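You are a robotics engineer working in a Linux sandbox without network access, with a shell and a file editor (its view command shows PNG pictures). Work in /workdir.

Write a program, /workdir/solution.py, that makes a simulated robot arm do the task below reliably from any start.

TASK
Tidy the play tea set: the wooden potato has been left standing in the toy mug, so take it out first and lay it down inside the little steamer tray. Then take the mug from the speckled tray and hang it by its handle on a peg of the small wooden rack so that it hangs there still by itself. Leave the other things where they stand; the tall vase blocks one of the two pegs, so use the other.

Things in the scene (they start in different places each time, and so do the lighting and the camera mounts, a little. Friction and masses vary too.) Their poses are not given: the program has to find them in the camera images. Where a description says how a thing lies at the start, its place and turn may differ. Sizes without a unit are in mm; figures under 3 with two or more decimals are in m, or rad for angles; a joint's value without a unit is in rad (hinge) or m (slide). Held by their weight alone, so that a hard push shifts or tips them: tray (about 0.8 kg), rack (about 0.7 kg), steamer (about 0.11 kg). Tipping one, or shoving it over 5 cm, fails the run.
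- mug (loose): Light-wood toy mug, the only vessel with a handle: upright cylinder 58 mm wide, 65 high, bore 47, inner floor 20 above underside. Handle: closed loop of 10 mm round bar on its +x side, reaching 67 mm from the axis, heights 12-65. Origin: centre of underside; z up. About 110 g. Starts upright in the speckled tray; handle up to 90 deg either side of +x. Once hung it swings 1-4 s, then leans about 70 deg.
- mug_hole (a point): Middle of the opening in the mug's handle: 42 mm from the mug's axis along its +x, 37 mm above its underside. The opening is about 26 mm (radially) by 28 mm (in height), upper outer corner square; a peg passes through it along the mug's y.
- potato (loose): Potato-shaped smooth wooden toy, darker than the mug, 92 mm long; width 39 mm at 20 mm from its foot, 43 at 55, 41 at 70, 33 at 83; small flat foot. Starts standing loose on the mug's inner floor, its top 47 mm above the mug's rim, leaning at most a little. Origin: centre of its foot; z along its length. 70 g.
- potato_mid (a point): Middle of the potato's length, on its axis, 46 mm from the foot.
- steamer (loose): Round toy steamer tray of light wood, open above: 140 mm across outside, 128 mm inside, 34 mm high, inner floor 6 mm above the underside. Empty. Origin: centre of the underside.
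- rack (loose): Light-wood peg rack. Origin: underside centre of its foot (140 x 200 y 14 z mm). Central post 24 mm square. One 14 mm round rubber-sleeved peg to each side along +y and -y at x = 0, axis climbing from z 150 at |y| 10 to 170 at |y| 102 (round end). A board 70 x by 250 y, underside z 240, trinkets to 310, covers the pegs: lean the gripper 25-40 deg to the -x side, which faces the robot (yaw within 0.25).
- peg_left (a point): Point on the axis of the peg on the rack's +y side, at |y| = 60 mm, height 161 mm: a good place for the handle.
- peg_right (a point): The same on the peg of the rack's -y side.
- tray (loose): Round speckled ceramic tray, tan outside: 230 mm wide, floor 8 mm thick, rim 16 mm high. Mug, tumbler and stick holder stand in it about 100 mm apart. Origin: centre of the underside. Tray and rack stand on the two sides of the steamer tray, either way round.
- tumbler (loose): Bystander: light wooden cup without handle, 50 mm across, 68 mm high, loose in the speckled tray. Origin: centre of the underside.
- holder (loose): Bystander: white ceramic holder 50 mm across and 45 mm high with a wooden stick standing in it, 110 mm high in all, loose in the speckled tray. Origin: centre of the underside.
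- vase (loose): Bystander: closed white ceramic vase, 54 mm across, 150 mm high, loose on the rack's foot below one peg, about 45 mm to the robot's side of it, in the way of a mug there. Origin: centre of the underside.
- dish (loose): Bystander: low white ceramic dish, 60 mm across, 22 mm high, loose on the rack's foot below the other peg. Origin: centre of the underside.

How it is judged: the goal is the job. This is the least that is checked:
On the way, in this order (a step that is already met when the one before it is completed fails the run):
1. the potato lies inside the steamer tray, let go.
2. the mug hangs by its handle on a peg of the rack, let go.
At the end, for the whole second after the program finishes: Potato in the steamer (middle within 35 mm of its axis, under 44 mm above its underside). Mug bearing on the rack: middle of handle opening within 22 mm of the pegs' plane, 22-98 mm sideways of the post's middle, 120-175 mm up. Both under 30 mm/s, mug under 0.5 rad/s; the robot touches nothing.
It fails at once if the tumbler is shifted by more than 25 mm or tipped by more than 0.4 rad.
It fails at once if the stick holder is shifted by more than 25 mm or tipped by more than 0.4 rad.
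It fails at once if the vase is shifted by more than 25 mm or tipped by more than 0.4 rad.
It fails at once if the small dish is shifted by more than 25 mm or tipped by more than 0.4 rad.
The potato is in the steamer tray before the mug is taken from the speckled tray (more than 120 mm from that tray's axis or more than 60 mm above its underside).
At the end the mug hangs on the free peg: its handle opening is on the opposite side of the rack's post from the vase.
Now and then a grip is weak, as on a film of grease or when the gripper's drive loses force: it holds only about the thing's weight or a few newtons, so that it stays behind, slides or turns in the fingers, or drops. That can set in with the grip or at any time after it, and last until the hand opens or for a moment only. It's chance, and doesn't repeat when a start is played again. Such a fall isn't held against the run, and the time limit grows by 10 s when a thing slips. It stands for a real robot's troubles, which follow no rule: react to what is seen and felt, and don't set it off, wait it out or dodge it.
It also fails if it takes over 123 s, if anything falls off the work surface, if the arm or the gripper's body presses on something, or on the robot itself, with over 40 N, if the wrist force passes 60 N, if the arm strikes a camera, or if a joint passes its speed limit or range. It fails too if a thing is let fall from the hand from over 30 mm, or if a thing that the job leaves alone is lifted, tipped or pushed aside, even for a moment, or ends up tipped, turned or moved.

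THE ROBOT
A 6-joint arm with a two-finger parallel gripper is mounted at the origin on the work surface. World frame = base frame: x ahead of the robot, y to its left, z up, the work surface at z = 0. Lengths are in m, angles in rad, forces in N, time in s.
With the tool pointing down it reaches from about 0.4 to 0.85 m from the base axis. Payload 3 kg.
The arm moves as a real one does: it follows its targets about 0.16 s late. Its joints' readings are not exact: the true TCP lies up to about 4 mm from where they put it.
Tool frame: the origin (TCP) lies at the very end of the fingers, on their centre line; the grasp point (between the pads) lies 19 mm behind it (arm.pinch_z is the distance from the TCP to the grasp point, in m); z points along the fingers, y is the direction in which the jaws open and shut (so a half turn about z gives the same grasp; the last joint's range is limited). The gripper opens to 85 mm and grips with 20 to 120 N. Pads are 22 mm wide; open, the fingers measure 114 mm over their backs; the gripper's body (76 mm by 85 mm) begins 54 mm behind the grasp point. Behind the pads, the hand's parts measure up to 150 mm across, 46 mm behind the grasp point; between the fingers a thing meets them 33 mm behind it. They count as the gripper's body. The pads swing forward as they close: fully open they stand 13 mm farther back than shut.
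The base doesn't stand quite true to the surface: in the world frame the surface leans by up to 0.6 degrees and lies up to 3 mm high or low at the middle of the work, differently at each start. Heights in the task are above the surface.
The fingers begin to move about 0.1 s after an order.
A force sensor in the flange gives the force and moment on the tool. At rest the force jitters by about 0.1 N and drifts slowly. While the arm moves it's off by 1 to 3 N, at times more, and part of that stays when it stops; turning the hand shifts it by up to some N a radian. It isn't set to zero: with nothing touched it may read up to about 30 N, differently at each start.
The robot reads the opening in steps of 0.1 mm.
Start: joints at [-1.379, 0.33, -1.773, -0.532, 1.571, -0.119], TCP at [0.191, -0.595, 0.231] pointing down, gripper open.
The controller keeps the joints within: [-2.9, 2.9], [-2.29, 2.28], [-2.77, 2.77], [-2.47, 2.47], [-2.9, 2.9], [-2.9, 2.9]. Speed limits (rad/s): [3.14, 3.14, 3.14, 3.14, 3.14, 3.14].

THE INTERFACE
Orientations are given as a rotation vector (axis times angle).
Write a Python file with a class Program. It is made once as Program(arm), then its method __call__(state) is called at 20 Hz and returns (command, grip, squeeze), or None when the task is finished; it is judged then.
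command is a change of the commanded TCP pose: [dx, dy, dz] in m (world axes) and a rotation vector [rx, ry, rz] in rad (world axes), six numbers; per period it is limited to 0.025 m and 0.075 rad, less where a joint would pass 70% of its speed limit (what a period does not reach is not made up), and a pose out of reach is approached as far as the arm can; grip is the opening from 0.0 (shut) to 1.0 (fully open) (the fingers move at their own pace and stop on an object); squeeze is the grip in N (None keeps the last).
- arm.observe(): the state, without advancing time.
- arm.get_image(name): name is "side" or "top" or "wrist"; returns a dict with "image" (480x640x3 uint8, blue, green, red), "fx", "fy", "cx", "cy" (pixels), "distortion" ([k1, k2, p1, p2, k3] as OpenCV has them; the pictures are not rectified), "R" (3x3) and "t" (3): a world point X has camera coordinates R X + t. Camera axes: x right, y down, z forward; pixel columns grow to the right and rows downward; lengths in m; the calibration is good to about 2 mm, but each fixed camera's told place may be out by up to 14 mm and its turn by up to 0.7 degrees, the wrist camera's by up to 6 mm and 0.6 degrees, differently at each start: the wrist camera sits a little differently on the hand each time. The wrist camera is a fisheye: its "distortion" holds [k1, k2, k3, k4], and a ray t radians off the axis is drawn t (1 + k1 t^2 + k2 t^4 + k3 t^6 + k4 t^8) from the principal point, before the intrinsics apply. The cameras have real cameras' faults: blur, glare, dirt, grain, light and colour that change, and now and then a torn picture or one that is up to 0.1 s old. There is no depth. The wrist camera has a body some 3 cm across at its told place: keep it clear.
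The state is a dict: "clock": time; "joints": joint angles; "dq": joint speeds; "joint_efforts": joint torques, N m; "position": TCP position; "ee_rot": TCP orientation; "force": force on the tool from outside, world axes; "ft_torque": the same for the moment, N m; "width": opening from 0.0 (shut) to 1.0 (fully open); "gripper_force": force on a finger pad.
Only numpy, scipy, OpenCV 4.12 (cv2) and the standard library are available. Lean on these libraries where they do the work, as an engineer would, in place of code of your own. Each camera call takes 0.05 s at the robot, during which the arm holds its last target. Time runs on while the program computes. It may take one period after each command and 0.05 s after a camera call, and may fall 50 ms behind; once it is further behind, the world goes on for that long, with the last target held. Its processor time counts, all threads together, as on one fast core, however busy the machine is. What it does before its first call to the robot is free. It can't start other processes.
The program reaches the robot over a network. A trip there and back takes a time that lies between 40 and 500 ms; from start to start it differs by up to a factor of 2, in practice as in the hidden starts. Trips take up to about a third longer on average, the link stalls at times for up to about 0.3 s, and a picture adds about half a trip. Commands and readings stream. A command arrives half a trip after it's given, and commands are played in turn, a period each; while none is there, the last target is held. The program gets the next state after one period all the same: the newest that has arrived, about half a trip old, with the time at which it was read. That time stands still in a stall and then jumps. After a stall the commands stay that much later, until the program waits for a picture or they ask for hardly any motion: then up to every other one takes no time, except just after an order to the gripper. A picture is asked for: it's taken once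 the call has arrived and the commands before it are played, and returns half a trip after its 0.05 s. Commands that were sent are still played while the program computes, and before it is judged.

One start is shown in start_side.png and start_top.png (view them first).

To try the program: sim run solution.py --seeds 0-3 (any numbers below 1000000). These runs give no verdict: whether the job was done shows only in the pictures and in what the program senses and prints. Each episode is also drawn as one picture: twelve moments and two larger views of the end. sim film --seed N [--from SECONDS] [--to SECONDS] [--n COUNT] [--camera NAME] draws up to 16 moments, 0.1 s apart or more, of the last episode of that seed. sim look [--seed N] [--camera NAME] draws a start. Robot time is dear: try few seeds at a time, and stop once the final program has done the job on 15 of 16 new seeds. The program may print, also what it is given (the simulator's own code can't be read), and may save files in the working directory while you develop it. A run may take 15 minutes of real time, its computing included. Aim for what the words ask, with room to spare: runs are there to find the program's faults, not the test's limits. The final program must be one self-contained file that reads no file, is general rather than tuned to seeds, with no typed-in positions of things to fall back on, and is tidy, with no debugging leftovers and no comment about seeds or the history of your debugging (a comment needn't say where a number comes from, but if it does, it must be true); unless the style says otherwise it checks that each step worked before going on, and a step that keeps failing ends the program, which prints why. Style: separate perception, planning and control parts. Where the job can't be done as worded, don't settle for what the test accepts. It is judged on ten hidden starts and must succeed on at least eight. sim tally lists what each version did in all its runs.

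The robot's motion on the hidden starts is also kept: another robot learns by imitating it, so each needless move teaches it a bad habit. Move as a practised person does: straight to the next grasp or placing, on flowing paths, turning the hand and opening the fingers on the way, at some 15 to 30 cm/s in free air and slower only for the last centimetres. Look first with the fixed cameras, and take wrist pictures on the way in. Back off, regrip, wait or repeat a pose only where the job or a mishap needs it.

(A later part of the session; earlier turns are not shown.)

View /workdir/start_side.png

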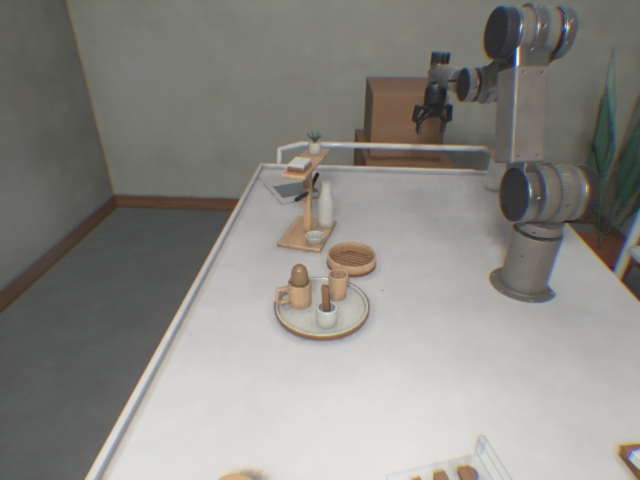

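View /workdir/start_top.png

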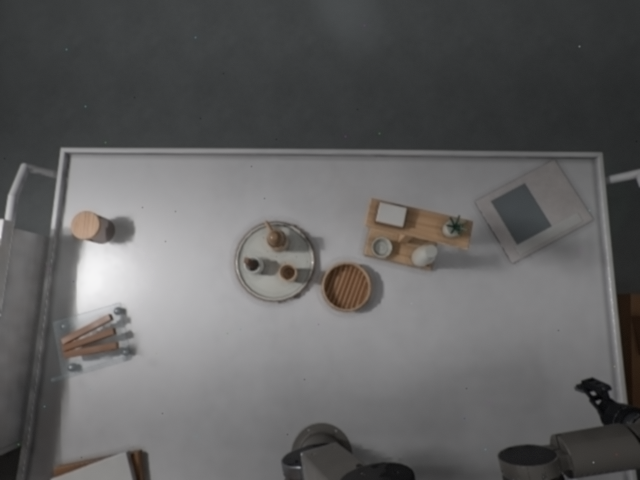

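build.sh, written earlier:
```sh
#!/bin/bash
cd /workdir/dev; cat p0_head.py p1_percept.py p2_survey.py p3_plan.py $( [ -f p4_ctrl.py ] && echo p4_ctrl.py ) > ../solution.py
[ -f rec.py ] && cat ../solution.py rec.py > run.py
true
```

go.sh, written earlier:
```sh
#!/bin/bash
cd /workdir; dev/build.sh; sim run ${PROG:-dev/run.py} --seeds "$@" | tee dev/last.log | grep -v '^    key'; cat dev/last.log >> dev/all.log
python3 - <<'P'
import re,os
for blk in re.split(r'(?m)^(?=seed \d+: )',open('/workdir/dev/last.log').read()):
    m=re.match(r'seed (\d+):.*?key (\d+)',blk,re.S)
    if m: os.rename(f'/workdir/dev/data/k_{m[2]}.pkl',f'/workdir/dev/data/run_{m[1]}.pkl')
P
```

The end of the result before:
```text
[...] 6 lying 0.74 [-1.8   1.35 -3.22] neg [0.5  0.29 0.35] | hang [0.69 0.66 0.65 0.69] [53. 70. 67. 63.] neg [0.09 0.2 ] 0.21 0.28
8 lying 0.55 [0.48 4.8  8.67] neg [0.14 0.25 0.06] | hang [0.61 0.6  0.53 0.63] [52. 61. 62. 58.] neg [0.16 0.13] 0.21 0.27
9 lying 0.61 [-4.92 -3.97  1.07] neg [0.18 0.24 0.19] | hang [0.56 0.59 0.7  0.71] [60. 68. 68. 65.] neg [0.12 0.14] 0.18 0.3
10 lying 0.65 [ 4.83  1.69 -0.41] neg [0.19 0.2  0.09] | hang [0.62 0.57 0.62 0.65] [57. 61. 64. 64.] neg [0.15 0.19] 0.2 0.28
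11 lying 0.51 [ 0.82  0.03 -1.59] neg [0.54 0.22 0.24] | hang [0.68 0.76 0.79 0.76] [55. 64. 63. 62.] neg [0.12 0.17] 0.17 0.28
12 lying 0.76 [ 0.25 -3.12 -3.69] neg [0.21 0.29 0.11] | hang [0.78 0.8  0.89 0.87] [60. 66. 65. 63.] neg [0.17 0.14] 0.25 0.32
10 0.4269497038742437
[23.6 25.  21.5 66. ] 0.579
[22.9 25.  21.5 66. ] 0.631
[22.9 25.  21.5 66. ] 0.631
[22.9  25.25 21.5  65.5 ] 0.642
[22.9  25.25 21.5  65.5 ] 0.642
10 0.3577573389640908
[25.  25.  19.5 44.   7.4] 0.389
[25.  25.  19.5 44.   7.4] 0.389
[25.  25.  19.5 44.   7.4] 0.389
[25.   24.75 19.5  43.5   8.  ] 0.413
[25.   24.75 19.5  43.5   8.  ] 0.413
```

```bash
cd /workdir/dev && wc -l p*.py rec.py && cat p0_head.py p1_percept.py
```

```bash
cd /workdir/dev && cat p2_survey.py
```

```bash
cd /workdir/dev && cat p3_plan.py
```

```bash
cd /workdir/dev && cat p4_ctrl.py
```

```bash
cd /workdir/dev && cat rec.py go.sh build.sh t_chk.py show.py trace.py; cd ..; sim tally
```

```text
  175 p0_head.py
  208 p1_percept.py
  280 p2_survey.py
  461 p3_plan.py
  384 p4_ctrl.py
   38 rec.py
 1546 total
"""Tidy the tea set: lay the potato in the steamer, then hang the mug on the free peg.

Parts: geometry and models, perception, planning, control, and the task that ties them together.
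Lengths are in m and angles in rad; a pose is a 4x4 matrix in the world frame unless said otherwise.
"""
from contextlib import suppress
from functools import lru_cache
from itertools import product

import cv2
import numpy as np
from scipy.interpolate import BPoly
from scipy.ndimage import minimum_filter1d
from scipy.optimize import least_squares
from scipy.spatial import ConvexHull
from scipy.spatial.transform import Rotation

cv2.setNumThreads(1)
MM = 1e-3
UP = np.array([0.0, 0.0, 1.0])


class Failure(Exception):
    """A step cannot be done; the message says why."""


# ======================================================================================
# Geometry and models
# ======================================================================================

def make_pose(position=(0, 0, 0), rotvec=(0, 0, 0)):
    pose = np.eye(4)
    pose[:3, :3] = Rotation.from_rotvec(rotvec).as_matrix()
    pose[:3, 3] = position
    return pose


def transform(pose, points):
    return np.asarray(points) @ pose[:3, :3].T + pose[:3, 3]


def heading(pose):
    return np.arctan2(pose[1, 0], pose[0, 0])


def unit(vectors):
    return vectors / (np.linalg.norm(vectors, axis=-1, keepdims=True) + 1e-12)


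class Solid:
    """A convex part. Its look tells what its outline should show: 'wood', 'dark' or 'plain'."""

    def __init__(self, points_mm, look="wood"):
        points = np.asarray(points_mm, float) * MM
        hull = ConvexHull(points)
        self.look = look
        self.centre = points.mean(0)
        self.planes = np.unique(hull.equations.round(7), axis=0)
        face, corner = np.nonzero(hull.neighbors > np.arange(len(hull.neighbors))[:, None])
        sides = np.stack([hull.equations[face], hull.equations[hull.neighbors[face, corner]]], 1)
        ends = points[np.stack([hull.simplices[face, (corner + k) % 3] for k in (1, 2)], 1)]
        flatness = (sides[:, 0, :3] * sides[:, 1, :3]).sum(1)
        real = flatness < 1 - 1e-6
        self.edges, self.sides, self.sharp = ends[real], sides[real], flatness[real] < 0.4

    def hides(self, eye, points):
        """Which of the points lie behind or inside this part, seen from the eye."""
        start = self.planes[:, :3] @ eye + self.planes[:, 3]
        slope = (points - eye) @ self.planes[:, :3].T
        crossing = -start / np.where(np.abs(slope) < 1e-12, 1e-12, slope)
        enter = np.where(slope < 0, crossing, 0).max(1)
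        leave = np.where(slope < 0, 1, crossing).min(1)
        return enter < np.minimum(leave, 0.997)


class Shape:
    """A rigid thing: convex parts, and further lines that show on it, such as the inside of a rim."""

    def __init__(self, solids, rings_mm=()):
        self.solids = solids
        self.lines = [np.stack([ring, np.roll(ring, 1, 0)], 1) * MM for ring in rings_mm]


def ring(radius, z, count=32):
    angle = np.arange(count) * 2 * np.pi / count
    return np.c_[radius * np.cos(angle), radius * np.sin(angle), np.full(count, z)]


def turned(profile, look="wood", count=32):
    """A part turned about z, from (height, radius) pairs."""
    return Solid(np.vstack([ring(radius, z, count) for z, radius in profile]), look)


def block(xs, ys, zs, rounding=0.0):
    """A box from three ranges, its edges rounded if asked."""
    corners = np.array(list(product(xs, ys, zs)), float)
    outward = np.sign(corners - corners.mean(0))
    bulges = unit(np.array(list(product((0, 1), repeat=3))[1:], float)) - 1
    return Solid(np.unique((corners + rounding * outward * bulges[:, None]).reshape(-1, 3), axis=0))


def rod(start, end, radius, look="wood"):
    """A round bar with round ends."""
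    axis = unit(np.subtract(end, start).astype(float))
    turn = Rotation.align_vectors([axis], [UP])[0]
    cap = np.vstack([ring(radius * np.cos(a), radius * np.sin(a), 16) for a in (0, 0.5, 1.0, 1.45)])
    return Solid(np.vstack([turn.apply(cap) + end, turn.apply(cap * [1, 1, -1]) + start]), look)


HANDLE_LINE = np.array([(27, 0, 56), (58, 0, 60), (62, 0, 30), (51, 0, 17), (27, 0, 17)])
POTATO_PROFILE = [(0, 10), (3, 13), (10, 17), (20, 19.5), (38, 21.2), (55, 21.6), (70, 20.5), (83, 16.7),
                  (89, 12), (92, 8)]
PEG_ROOT, PEG_END = np.array([0, 10, 150]), np.array([0, 102, 170])

MUG = Shape([turned([(0, 27.6), (1.2, 28.8), (63.8, 28.8), (65, 27.6)])]
            + [rod(a, b, 5) for a, b in zip(HANDLE_LINE, HANDLE_LINE[1:])], [ring(23.7, 65)])
POTATO = Shape([turned(POTATO_PROFILE, "plain", 24)])
FULL_MUG = Shape(MUG.solids + [turned([(z + 20, r) for z, r in POTATO_PROFILE], count=24)], [ring(23.7, 65)])
TUMBLER = Shape([turned([(0, 25), (68, 25)])], [ring(21.5, 68)])
HOLDER = Shape([turned([(0, 25), (45, 25)], "plain"), turned([(40, 8), (110, 8)], count=16)], [ring(20.5, 45)])
STEAMER = Shape([turned([(0, 70), (34, 70)], count=48)], [ring(64, 34, 48)])
VASE = Shape([turned([(0, 24), (20, 27), (85, 27), (150, 11)], "plain")])
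DISH = Shape([turned([(0, 22), (22, 30)], "plain")], [ring(25, 22)])
RACK = Shape([block((-70, 70), (-100, 100), (0, 14), 3), block((-12, 12), (-12, 12), (11, 243), 3),
              block((-35, 35), (-125, 125), (240, 254), 3)]
             + [rod(PEG_ROOT * [1, side, 1], PEG_END * [1, side, 1], 6.85, "dark") for side in (1, -1)])
BOARD, PEGS = Shape(RACK.solids[2:3]), Shape(RACK.solids[3:])

MUG_WIDTH, POTATO_WIDTH = 58 * MM, 43 * MM
POTATO_IN_MUG = make_pose([0, 0, 0.02])
POTATO_MIDDLE = np.array([0, 0, 0.046])
MUG_HOLE = np.array([0.042, 0, 0.037])
HANG_AT = 66 * MM
TRAY_FLOOR = 8 * MM
STEAMER_FLOOR = 6 * MM
JAW_SPAN = 85 * MM


def peg_frame(rack, side, distance):
    """A frame on a peg's axis, that far sideways of the post's middle, with its y along the peg."""
    run = PEG_END - PEG_ROOT
    point = (PEG_ROOT + run * (distance / MM - PEG_ROOT[1]) / run[1]) * [1, side, 1] * MM
    return rack @ make_pose(point, [side * np.arctan2(run[2], run[1]), 0, 0])


def pad_setback(gap):
    """How far the pads stand behind their shut place; they swing on a link 57 mm long."""
    return 56.9 * MM - np.sqrt((57.15 * MM) ** 2 - (gap / 2 - 5.4 * MM) ** 2)


def open_pads():
    """The outline of the front parts of the two pads when fully open, in the tool frame."""
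    tip, solids = -pad_setback(JAW_SPAN) / MM, []
    for side in (1, -1):
        pad = Solid([(edge * x, side * y, z) for edge in (1, -1)
                     for y, half in ((42.5, 10), (43.5, 10.4), (49.7, 10.4))
                     for x, z in ((half - 1.2, tip), (half, tip - 1.2), (half, tip - 20))], "dark")
        front = pad.edges[..., 2].max(1) > (tip - 10) * MM
        pad.edges, pad.sides, pad.sharp = pad.edges[front], pad.sides[front], np.zeros(front.sum(), bool)
        solids.append(pad)
    return Shape(solids)


@lru_cache(maxsize=None)
def hand_shape(gap_mm):
    """The parts of the hand that hide things from the wrist camera, in the tool frame."""
    half, tip = gap_mm / 2, -pad_setback(gap_mm * MM) / MM
    solids = [Solid([(edge * x, y, z) for edge in (1, -1) for y in (-43, 43) for x, z in ((16, -75), (36, -102))])]
    for side in (1, -1):
        solids.append(block((-12, 12), (side * (half - 0.5), side * (half + 15)), (tip - 45, tip + 1)))
        links = ((half + 2, tip - 43), (half + 28, tip - 43), (74, -68), (50, -100), (8, -100))
        solids.append(Solid([(x, side * y, z) for x in (-19, 19) for y, z in links]))
    return Shape(solids)


# ======================================================================================
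# Perception
# ======================================================================================

class View:
    """One picture with its camera, and the two maps used: brightness and 'woodness' (red over blue)."""

    def __init__(self, shot):
        self.image = shot["image"]
        self.focal = np.array([shot["fx"], shot["fy"]])
        self.middle = np.array([shot["cx"], shot["cy"]])
        self.lens = np.asarray(shot["distortion"], float)
        self.camera = np.eye(4)
        self.camera[:3, :3] = np.transpose(shot["R"])
        self.camera[:3, 3] = -np.transpose(shot["R"]) @ shot["t"]
        self.hand = None
        self.screens = []
        colour = cv2.GaussianBlur(self.image.astype(np.float32), (0, 0), 0.8) + 8
        grey = cv2.cvtColor(colour, cv2.COLOR_BGR2GRAY)
        wood = np.log(colour[..., 2] / colour[..., 0])
        bright = grey[::6, ::6] >= np.percentile(grey[::6, ::6], 60)
        self.wood = wood - np.percentile(wood[::6, ::6][bright], 40)
        self.light = np.sqrt(grey / np.median(grey[::6, ::6][bright])) * 2
        self.maps = cv2.merge([self.light, self.wood])
        self._slopes = {}

    def project(self, points):
        x, y, z = np.moveaxis((points - self.camera[:3, 3]) @ self.camera[:3, :3], -1, 0)
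        if len(self.lens) == 4:
            off_axis = np.hypot(x, y) + 1e-12
            angle = np.arctan2(off_axis, z)
            scale = angle * np.polyval([*self.lens[::-1], 1], angle ** 2) / off_axis
            u, v = x * scale, y * scale
        else:
            k1, k2, p1, p2, k3 = self.lens
            x, y = x / z, y / z
            r2 = x * x + y * y
            scale = np.polyval([k3, k2, k1, 1], r2)
            u = x * scale + 2 * p1 * x * y + p2 * (r2 + 2 * x * x)
            v = y * scale + 2 * p2 * x * y + p1 * (r2 + 2 * y * y)
        return np.stack([u, v], -1) * self.focal + self.middle

    def contains(self, pixels, border=4):
        return ((pixels >= border) & (pixels < np.array(self.image.shape[1::-1]) - border)).all(-1)

    def slopes(self, blur):
        """The x and y gradients of both maps, scaled so that a step of one gives one."""
        if blur not in self._slopes:
            smooth = cv2.GaussianBlur(self.maps, (0, 0), blur)
            gain = np.sqrt(2 * np.pi * (blur ** 2 + 1.5)) / 8
            self._slopes[blur] = cv2.merge([cv2.Sobel(smooth, -1, *d, scale=gain) for d in ((1, 0), (0, 1))])
        return self._slopes[blur]


def sample(image, pixels):
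    return cv2.remap(image, pixels.astype(np.float32), None, cv2.INTER_LINEAR, borderMode=cv2.BORDER_REPLICATE)


def hidden_by(things, eye, points):
    """Which points are hidden from the eye by any of the things, given as (shape, pose)."""
    hidden = np.zeros(len(points), bool)
    for shape, pose in things:
        into = np.linalg.inv(pose)
        for solid in shape.solids:
            hidden |= solid.hides(transform(into, eye), transform(into, points))
    return hidden


class Outline:
    """Points along the edges of a shape that a view should show, with their outward image normals."""

    def __init__(self, view, shape, pose, others=(), count=240):
        eye = transform(np.linalg.inv(pose), view.camera[:3, 3])
        groups = [(lines, -1, "plain") for lines in shape.lines]
        for index, solid in enumerate(shape.solids):
            facing = solid.sides[..., :3] @ eye + solid.sides[..., 3] > 0
            groups.append((solid.edges[facing[:, 0] != facing[:, 1]], index, solid.look))
            groups.append((solid.edges[facing.all(1) & solid.sharp], index, "plain"))
        edges = np.concatenate([group[0] for group in groups])
        part, look = (np.repeat([group[k] for group in groups], [len(group[0]) for group in groups]) for k in (1, 2))

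        density = np.where(look == "dark", 2.5, 1)
        total = np.cumsum(density * np.linalg.norm(unit(edges[:, 1] - eye) - unit(edges[:, 0] - eye), axis=1))
        along = np.interp(np.arange(0.5, 6 * count) * total[-1] / (6 * count), np.r_[0, total], np.arange(len(total) + 1))
        index = along.astype(int)
        step = edges[index, 1] - edges[index, 0]
        local = edges[index, 0] + step * (along - index)[:, None]
        points = transform(pose, local)
        pixels = view.project(points)
        framed = np.flatnonzero(view.contains(pixels))
        pick = framed[::max(1, round(len(framed) / count))]
        step, local, points, pixels, part, look = (step[pick], local[pick], points[pick], pixels[pick],
                                                   part[index[pick]], look[index[pick]])
        seen = ~hidden_by([*others, *view.screens], view.camera[:3, 3], points)
        for k, solid in enumerate(shape.solids):
            seen &= (part == k) | ~solid.hides(eye, local)

        inward = np.array([solid.centre for solid in shape.solids])[part] - local
        tangent = unit(view.project(transform(pose, local + 0.01 * step)) - pixels)
        normal = tangent[:, ::-1] * [1, -1]
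        normal *= -np.sign(((view.project(transform(pose, local + 0.01 * inward)) - pixels) * normal).sum(1))[:, None]
        self.view, self.share = view, seen.sum() / max(len(seen), 1) * len(framed) / len(along)
        self.points, self.pixels, self.normals = points[seen], pixels[seen], normal[seen]
        self.part, self.look = part[seen], look[seen]

    def strength(self, pixels, blur):
        """How much the picture looks like the expected edge at pixels of shape (tries, points, 2)."""
        slope = sample(self.view.slopes(blur), pixels)
        nx, ny = self.normals.T.astype(np.float32)
        light, wood = slope[..., 0] * nx + slope[..., 2] * ny, slope[..., 1] * nx + slope[..., 3] * ny
        light = np.where(self.look == "dark", np.maximum(light, 0), np.abs(light))
        wood = np.where(self.look == "wood", np.maximum(-1.5 * wood, -0.5 * light), 0.5 * np.abs(wood))
        return light + wood

    def edge_offsets(self, reach):
        """For each point, the distance along its normal to the best edge, and how sure that edge is."""
        steps = np.arange(-reach - 0.5, reach + 0.6, 0.5)
        profile = self.strength(self.pixels + steps[:, None, None] * self.normals, 0.6)
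        before, here, after = profile[:-2], profile[1:-1], profile[2:]
        peaks = np.where((here >= before) & (here > after), here, 0)
        best = np.argmax(peaks * np.exp(-(steps[1:-1, None] / reach) ** 2), 0), np.arange(len(self.pixels))
        bend = np.minimum(before[best] - 2 * here[best] + after[best], -1e-9)
        offset = steps[1:-1][best[0]] + np.clip(0.25 * (before[best] - after[best]) / bend, -0.25, 0.25)
        return offset, np.tanh(peaks[best] / 0.15) ** 2


class Fit:
    """The pose of a shape that best explains the edges in a view.

    The search starts from a guess and allows shifts and turns of about `spread` (three lengths, three
    angles) along the axes of the frame `about`. `quality` is the share of the visible outline that is
    found, and `share` the share of the outline that is visible. `stages` picks coarse and fine work.
    """

    ROUGH, FULL, FINE = (((3.0, 1.0, 300),), ()), (((3.0, 1.0, 1200), (1.5, 0.3, 500)), (5, 3, 2)), ((), (5, 3, 2))

    def __init__(self, view, shape, guess, spread, about=None, others=(), stages=FULL):
        self.view, self.shape, self.guess, self.others = view, shape, guess, others
        self.about = guess if about is None else about
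        self.spread = np.asarray(spread, float)
        self.change = np.zeros(6)
        self.score = self.quality = self.share = 0.0
        self.pose = guess
        random = np.random.default_rng(0)
        for blur, width, tries in stages[0]:
            self._search(random, blur, width, tries)
        for reach in stages[1]:
            self._refine(reach)

    @property
    def good(self):
        return self.quality > 0.4 and self.share > 0.15

    def _pose_at(self, change):
        change = change * self.spread
        return self.about @ make_pose(change[:3], change[3:]) @ np.linalg.inv(self.about) @ self.guess

    def _linearise(self, count):
        outline = Outline(self.view, self.shape, self.pose, self.others, count)
        local = transform(np.linalg.inv(self.pose), outline.points)
        nudged = np.array([transform(self._pose_at(self.change + 0.01 * e), local) for e in np.eye(6)])
        return outline, (self.view.project(nudged) - outline.pixels) / 0.01

    def _search(self, random, blur, width, tries):
        """Score random poses on blurred edges, closing in on the best ones."""
        outline, motion = self._linearise(140)
        if len(outline.points) < 12:
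            return
        steps = random.normal(0, width, (tries, 6))
        steps[0] = 0
        for _ in range(4):
            pixels = outline.pixels + np.tensordot(steps, motion, 1)
            score = np.tanh(outline.strength(pixels, blur) / 0.35).mean(1)
            score -= 0.004 * ((steps + self.change) ** 2).sum(1)
            elite = steps[np.argsort(-score)[:12]]
            width *= 0.5
            steps = np.vstack([elite, np.repeat(elite, 20, 0) + random.normal(0, width * 0.6, (240, 6))])
        self.change += elite[0]
        self.score = score.max()
        self.pose = self._pose_at(self.change)

    def _refine(self, reach):
        """Robust least squares on the distances to the nearest edges."""
        outline, motion = self._linearise(320)
        self.share = outline.share
        if len(outline.points) < 12:
            self.quality = 0.0
            return
        jacobian = (motion * outline.normals).sum(-1).T
        offset, trust = outline.edge_offsets(reach)
        step = np.zeros(6)
        for _ in range(5):
            weight = trust / (1 + ((offset - jacobian @ step) / (0.4 * reach)) ** 2) ** 2
            weighted = jacobian.T * weight * 0.25
            step = np.linalg.solve(weighted @ jacobian + np.eye(6), weighted @ offset - self.change)
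        self.change += step
        self.pose = self._pose_at(self.change)
        self.quality = (trust * (np.abs(offset - jacobian @ step) < 1.2)).mean()


def best_fit(view, shape, guesses, spread, about=None, others=()):
    """The best of many guesses: all are tried roughly, the most promising ones fully."""
    rough = [Fit(view, shape, guess, spread, about, others, Fit.ROUGH) for guess in guesses]
    rough.sort(key=lambda fit: -fit.score)
    fits = [Fit(view, shape, fit.pose, 0.6 * fit.spread, about, others) for fit in rough[:4]]
    return max(fits, key=lambda fit: fit.quality * min(fit.share / 0.3, 1))
```

```text
class Plan:
    """A view resampled onto level planes over the arm's reach, for matching things seen from above."""

    CELL = 3 * MM

    def __init__(self, view):
        self.view = view
        self.xy = np.stack(np.meshgrid(np.arange(0.25, 0.92, self.CELL), np.arange(-0.6, 0.6, self.CELL),
                                       indexing="ij"), -1)
        self._pixels = {}

    def level(self, image, height):
        if height not in self._pixels:
            self._pixels[height] = self.view.project(np.dstack([self.xy, np.full(self.xy.shape[:2], height)]))
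        return sample(image, self._pixels[height])

    def window(self, radius, yaw=0.0):
        """Coordinates of a template's cells, in a frame turned by yaw."""
        steps = np.arange(-round(radius / self.CELL), round(radius / self.CELL) + 1) * self.CELL
        x, y = np.meshgrid(steps, steps, indexing="ij")
        return x * np.cos(yaw) + y * np.sin(yaw), y * np.cos(yaw) - x * np.sin(yaw)

    @staticmethod
    def contrast(level, inside, outside):
        return cv2.filter2D(level, -1, np.float32(inside / inside.sum() - outside / outside.sum()))

    def distance(self, pose):
        return np.linalg.norm(self.xy - pose[:2, 3], axis=-1)

    def best(self, score, allowed=True, height=0.0, yaw=0.0):
        score = np.where(allowed, score, -np.inf)
        cell = np.unravel_index(np.argmax(score), score.shape)
        return score[cell], make_pose([*self.xy[cell], height], yaw * UP)


def best_of(candidates):
    return max(candidates, key=lambda candidate: candidate[0])


def flat_spread(shift, yaw=0.0, height=0.0, tilt=0.0):
    """The spread of a thing that stands on a level surface."""
    return [shift, shift, height, tilt, tilt, yaw]


def find_steamer(plan, wood):
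    radius = np.hypot(*plan.window(0.09))
    return plan.best(plan.contrast(plan.level(wood, 0.028), abs(radius - 0.059) < 0.009, abs(radius - 0.08) < 0.006))


def find_rack(plan, wood):
    def at_yaw(yaw):
        x, y = plan.window(0.14, yaw)
        score = 0
        for height, half_x, half_y in ((0.25, 0.035, 0.125), (0.014, 0.07, 0.1)):
            border = np.maximum(abs(x) - half_x, abs(y) - half_y)
            score += plan.contrast(plan.level(wood, height), abs(border + 0.005) < 0.005, abs(border - 0.005) < 0.005)
        return plan.best(score, yaw=yaw)
    return best_of(map(at_yaw, np.linspace(-0.28, 0.28, 9)))


def find_tray(plan, steamer, rack):
    """The rim shows as a tan ring with edges that run round it, beyond the steamer as seen from the rack."""
    light = plan.level(plan.view.light, 0.014)
    along_x, along_y = cv2.Sobel(light, -1, 0, 1), cv2.Sobel(light, -1, 1, 0)
    power = along_x ** 2 + along_y ** 2 + 0.1 ** 2
    x, y = plan.window(0.135)
    rim, angle = abs(np.hypot(x, y) - 0.113) < 0.008, 2 * np.arctan2(y, x)
    score = sum(cv2.filter2D(part / power, -1, np.float32(rim * wave / rim.sum())) for part, wave in
                ((along_x ** 2 - along_y ** 2, np.cos(angle)), (2 * along_x * along_y, np.sin(angle))))
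    tan = plan.level(np.clip(plan.view.wood, 0, 0.08), 0.012) / 0.08
    score += 2 * plan.contrast(tan, abs(np.hypot(x, y) - 0.116) < 0.004, abs(abs(np.hypot(x, y) - 0.116) - 0.012) < 0.003)
    beyond = (plan.xy[..., 1] - steamer[1, 3]) * (rack[1, 3] - steamer[1, 3]) < 0
    return plan.best(score, beyond & (abs(plan.distance(steamer) - 0.27) < 0.1))


def find_cups(plan, tray):
    """Mug, tumbler and holder. The mug is the wider wooden one with a handle; the tumbler is dark inside."""
    view, inside = plan.view, plan.distance(tray) < 0.082
    level = np.percentile(plan.level(view.wood, 0.06)[inside], 88)
    wood = plan.level(np.clip(view.wood / level, 0, 1), 0.068)
    light = plan.level(view.light, 0.072)
    radius = np.hypot(*plan.window(0.075))
    hollow = -plan.contrast(light, radius < 0.015, abs(radius - 0.024) < 0.004)
    as_tumbler = plan.contrast(wood, radius < 0.024, abs(radius - 0.038) < 0.006) + hollow
    body = plan.contrast(wood, abs(radius - 0.02) < 0.008, abs(radius - 0.044) < 0.005) - hollow
    bars = cv2.GaussianBlur(wood, (0, 0), 0.5)
    yaws = np.linspace(-1.7, 1.7, 25)
    handles = np.array([plan.contrast(bars, (abs(x - 0.053) < 0.013) & (abs(y) < 0.005),
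                                      (abs(x - 0.053) < 0.013) & (abs(abs(y) - 0.02) < 0.006))
                        for x, y in (plan.window(0.075, yaw) for yaw in yaws)])
    as_mug = body + handles.max(0)

    first = plan.best(body + as_tumbler, inside)[1]
    second = plan.best(body + as_tumbler, inside & (plan.distance(first) > 0.07))[1]
    pairs = [(plan.best(as_mug, plan.distance(a) < 0.012, TRAY_FLOOR),
              plan.best(as_tumbler, plan.distance(b) < 0.012, TRAY_FLOOR)) for a, b in ((first, second), (second, first))]
    (score, mug), (_, tumbler) = max(pairs, key=lambda pair: pair[0][0] + pair[1][0])
    mug = mug @ make_pose(rotvec=yaws[np.argmax(handles[:, plan.distance(mug) < 1e-6])] * UP)
    white_ring = plan.contrast(plan.level(view.light, 0.055), abs(radius - 0.022) < 0.004, radius < 0.015)
    apart = (plan.distance(mug) > 0.08) & (plan.distance(tumbler) > 0.08)
    return score, mug, tumbler, plan.best(white_ring, inside & apart, TRAY_FLOOR)[1]


def rack_things(rack, free_side):
    """The vase and the dish on the rack's foot, if the peg on free_side (+1 or -1 along y) is the free one."""
    return [(VASE, rack @ make_pose([-0.045, -0.06 * free_side, 0.014])),
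            (DISH, rack @ make_pose([-0.04, 0.06 * free_side, 0.014]))]


def foot_vote(view, rack):
    """Above zero if the wood of the foot is hidden as it would be with the +y peg free."""
    grid = product(np.linspace(-0.066, 0.066, 34), np.linspace(-0.096, 0.096, 48), [0.0145])
    points, eye = transform(rack, list(grid)), view.camera[:3, 3]
    left, right = (hidden_by(rack_things(rack, side), eye, points) for side in (1, -1))
    seen = ~hidden_by([(RACK, rack)], eye, points)
    wood = sample(view.wood, view.project(points)[None])[0]
    wood = 2 * np.clip(wood / np.median(wood[seen & ~left & ~right]), 0, 1) - 1
    return (wood[seen & right & ~left].sum() - wood[seen & left & ~right].sum()) / ((seen & (left ^ right)).sum() + 20)


def find_free_side(top, side, rack):
    """A vote on which peg is free, from what the vase hides and from its outline in the side view."""
    from_side = Fit(side, RACK, rack, flat_spread(0.012, 0.02, 0.006)).pose
    left, right = (Fit(side, *rack_things(from_side, free)[0], flat_spread(0.003), others=[(RACK, from_side)]).quality
                   for free in (1, -1))
    return foot_vote(top, rack) + foot_vote(side, from_side) + 2 * (left - right)


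class Scene:
    """Where the things are believed to be."""

    def __init__(self, top, side):
        plan, wood = Plan(top), np.clip(top.wood, 0, 0.3)
        steamer_score, steamer = find_steamer(plan, wood)
        rack_score, rack = find_rack(plan, wood)
        tray_score, tray = find_tray(plan, steamer, rack)
        mug_score, mug, tumbler, holder = find_cups(plan, tray)
        for name, score, least in (("steamer", steamer_score, 0.1), ("rack", rack_score, 0.08),
                                   ("tray", tray_score, 0.3), ("mug", mug_score, 0.5)):
            if not score > least:
                raise Failure(f"the {name} is not found in the top picture")
        mug = Fit(top, FULL_MUG, mug, flat_spread(0.003, 0.1)).pose
        self.poses = {
            "steamer": Fit(top, STEAMER, steamer, flat_spread(0.003), stages=Fit.FINE).pose,
            "rack": Fit(top, RACK, rack, flat_spread(0.004, 0.04)).pose,
            "tumbler": Fit(top, TUMBLER, tumbler, flat_spread(0.002), stages=Fit.FINE).pose,
            "tray": tray, "holder": holder, "mug": mug, "potato": mug @ POTATO_IN_MUG, "table": np.eye(4)}
        vote = find_free_side(top, side, self["rack"])
        if abs(vote) < 0.15:
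            raise Failure("it is not clear which peg the vase blocks")
        self.free_side = int(np.sign(vote))
        self.first_top, self.first_poses = top, dict(self.poses)
        self.top_error = np.zeros(3)
        self.known, self.lost = set(), None

    def __getitem__(self, name):
        return self.poses[name]

    def __setitem__(self, name, pose):
        self.poses[name] = pose
        self.known.add(name)
        if name == self.lost:
            self.lost = None

    def align(self):
        """Shift all that only the top camera has seen by that camera's error at the mug's first place."""
        self.top_error = self["mug"][:3, 3] - self.first_poses["mug"][:3, 3]
        for name in self.poses.keys() - self.known:
            self.poses[name] = make_pose(self.top_error) @ self.first_poses[name]

    def refine(self, view, name, shape, spread, others=()):
        """Measure a thing again near its believed place; True if it is seen there."""
        fit = Fit(view, shape, self[name], spread, others=others)
        if fit.good:
            self[name] = fit.pose
        return fit.good

    def floor_under(self, point):
        """The height of what a thing at that place would rest on."""
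        for name, reach, height in (("steamer", 0.064, STEAMER_FLOOR), ("tray", 0.108, TRAY_FLOOR)):
            if np.linalg.norm(point[:2] - self[name][:2, 3]) < reach:
                return self[name][2, 3] + height
        on_foot = (np.abs(transform(np.linalg.inv(self["rack"]), point)[:2]) < (0.07, 0.1)).all()
        return self["rack"][2, 3] + 0.014 if on_foot else self["table"][2, 3]

    def in_steamer(self, potato):
        middle = transform(np.linalg.inv(self["steamer"]) @ potato, POTATO_MIDDLE)
        return np.hypot(*middle[:2]) < 0.028 and middle[2] < 0.038

    def off_peg(self, mug):
        """How far the handle's opening is from the free peg's axis, and how far out from the post."""
        hole = transform(mug, MUG_HOLE)
        across = transform(np.linalg.inv(peg_frame(self["rack"], self.free_side, 0.06)), hole)
        return np.hypot(across[0], across[2]), self.free_side * transform(np.linalg.inv(self["rack"]), hole)[1]

    def new_wood(self, top, near, but):
        """Places where the top view shows wood that was not there at first, the likeliest first."""
        def blur(image, size):
            return cv2.GaussianBlur(image, (0, 0), size)

        now, before = (view.light / blur(view.light, 2.5) - 1 for view in (top, self.first_top))
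        changed = np.clip(blur((now - before) ** 2, 2) / (blur(now ** 2 + before ** 2, 2) + 0.012 ** 2), 0, 1)
        bare = 1 - np.clip(blur(self.first_top.wood, 1.5) / 0.1, 0, 1)
        plan = Plan(top)
        score = blur(plan.level(np.clip((top.wood - 0.08) / 0.1, 0, 1) * np.maximum(bare, changed), 0.03), 5.0)
        score *= 1 / (1 + (plan.distance(near) / 0.5) ** 2)
        places, free = [], np.ones(score.shape, bool)
        for point in but:
            free &= plan.distance(make_pose(point - self.top_error)) > 0.05
        for _ in range(3):
            value, pose = plan.best(score, free)
            free &= plan.distance(pose) > 0.07
            if value > 0.3:
                places.append(pose[:3, 3] + self.top_error)
        return places


def lying_potatoes(place):
    """Guesses for a potato whose middle is above a point of the floor."""
    return [make_pose(place + 0.0215 * UP, yaw * UP) @ make_pose(rotvec=[0, np.pi / 2, 0]) @ make_pose(-POTATO_MIDDLE)
            for yaw in np.radians(np.arange(0, 360, 20))]


def resting_mugs(place):
    """Guesses for a mug above a point of the floor: upright, upside down, or on its side and handle."""
    on_side = [make_pose(0.029 * UP, [0, np.pi / 2, 0]) @ make_pose(rotvec=side * (np.pi / 2 - 0.42) * UP) for side in (1, -1)]
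    rests = [make_pose(0.0325 * UP), make_pose(0.0325 * UP, [np.pi, 0, 0]), *on_side]
    return [make_pose(place, yaw * UP) @ rest @ make_pose([-0.006, 0, -0.0325])
            for rest in rests for yaw in np.radians(np.arange(0, 360, 20))]


def find_in_hand(view, shape, held, others=()):
    """Where a held thing is; if not where it was gripped, it may have slid and turned between the pads."""
    between_pads = view.hand @ make_pose([0, 0, -0.015])
    fit = Fit(view, shape, view.hand @ held, [0.003, 0.0007, 0.003, 0.015, 0.06, 0.04], between_pads, others)
    if fit.quality < 0.52:
        slipped = [make_pose(-slide * UP) @ between_pads @ make_pose(rotvec=[0, turn, 0]) @ np.linalg.inv(between_pads) @ fit.guess
                   for slide in (0, 0.012, 0.024) for turn in np.linspace(-1.2, 1.2, 9)]
        other = best_fit(view, shape, slipped, [0.005, 0.0007, 0.005, 0.02, 0.15, 0.05], between_pads, others)
        if other.good and other.quality > fit.quality + 0.08:
            return other
    return fit


def find_hanging(view, scene):
    """The mug as it hangs on the free peg, or None."""
    peg = make_pose(peg_frame(scene["rack"], scene.free_side, HANG_AT)[:3, 3], heading(scene["rack"]) * UP)
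    guess = peg @ make_pose(rotvec=[0, -1.22, 0]) @ make_pose([-0.048, 0, -0.044])
    fit = Fit(view, MUG, guess, [0.002, 0.008, 0.002, 0.08, 0.15, 0.12], peg, [(RACK, scene["rack"])])
    across, out = scene.off_peg(fit.pose)
    return fit if fit.good and across < 0.016 and 0.03 < out < 0.095 else None


def outline_shift(fit, later):
    """How many pixels the edges of a fitted thing have moved by a later view from the same place."""
    outline = Outline(fit.view, fit.shape, fit.pose, fit.others)
    first, sure = outline.edge_offsets(4)
    outline.view = later
    return np.percentile(np.abs(outline.edge_offsets(4)[0] - first)[sure >= np.median(sure)], 75)


class WristCamera:
    """Finds how the camera really sits on the hand from the open pads, and corrects its views."""

    def __init__(self, view, hand):
        about = hand.copy()
        about[:3, 3] = view.camera[:3, 3]
        fit = Fit(view, open_pads(), hand, [0.003] * 3 + [0.006] * 3, about)
        if fit.quality < 0.55:
            raise Failure("the finger pads are not found in the wrist picture")
        self.told = np.linalg.inv(hand) @ view.camera
        self.mount = np.linalg.inv(fit.pose) @ view.camera

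    def correct(self, view, gap):
        view.hand = view.camera @ np.linalg.inv(self.told)
        view.camera = view.hand @ self.mount
        view.screens = [(hand_shape(round(gap / MM)), view.hand)]
        return view
```

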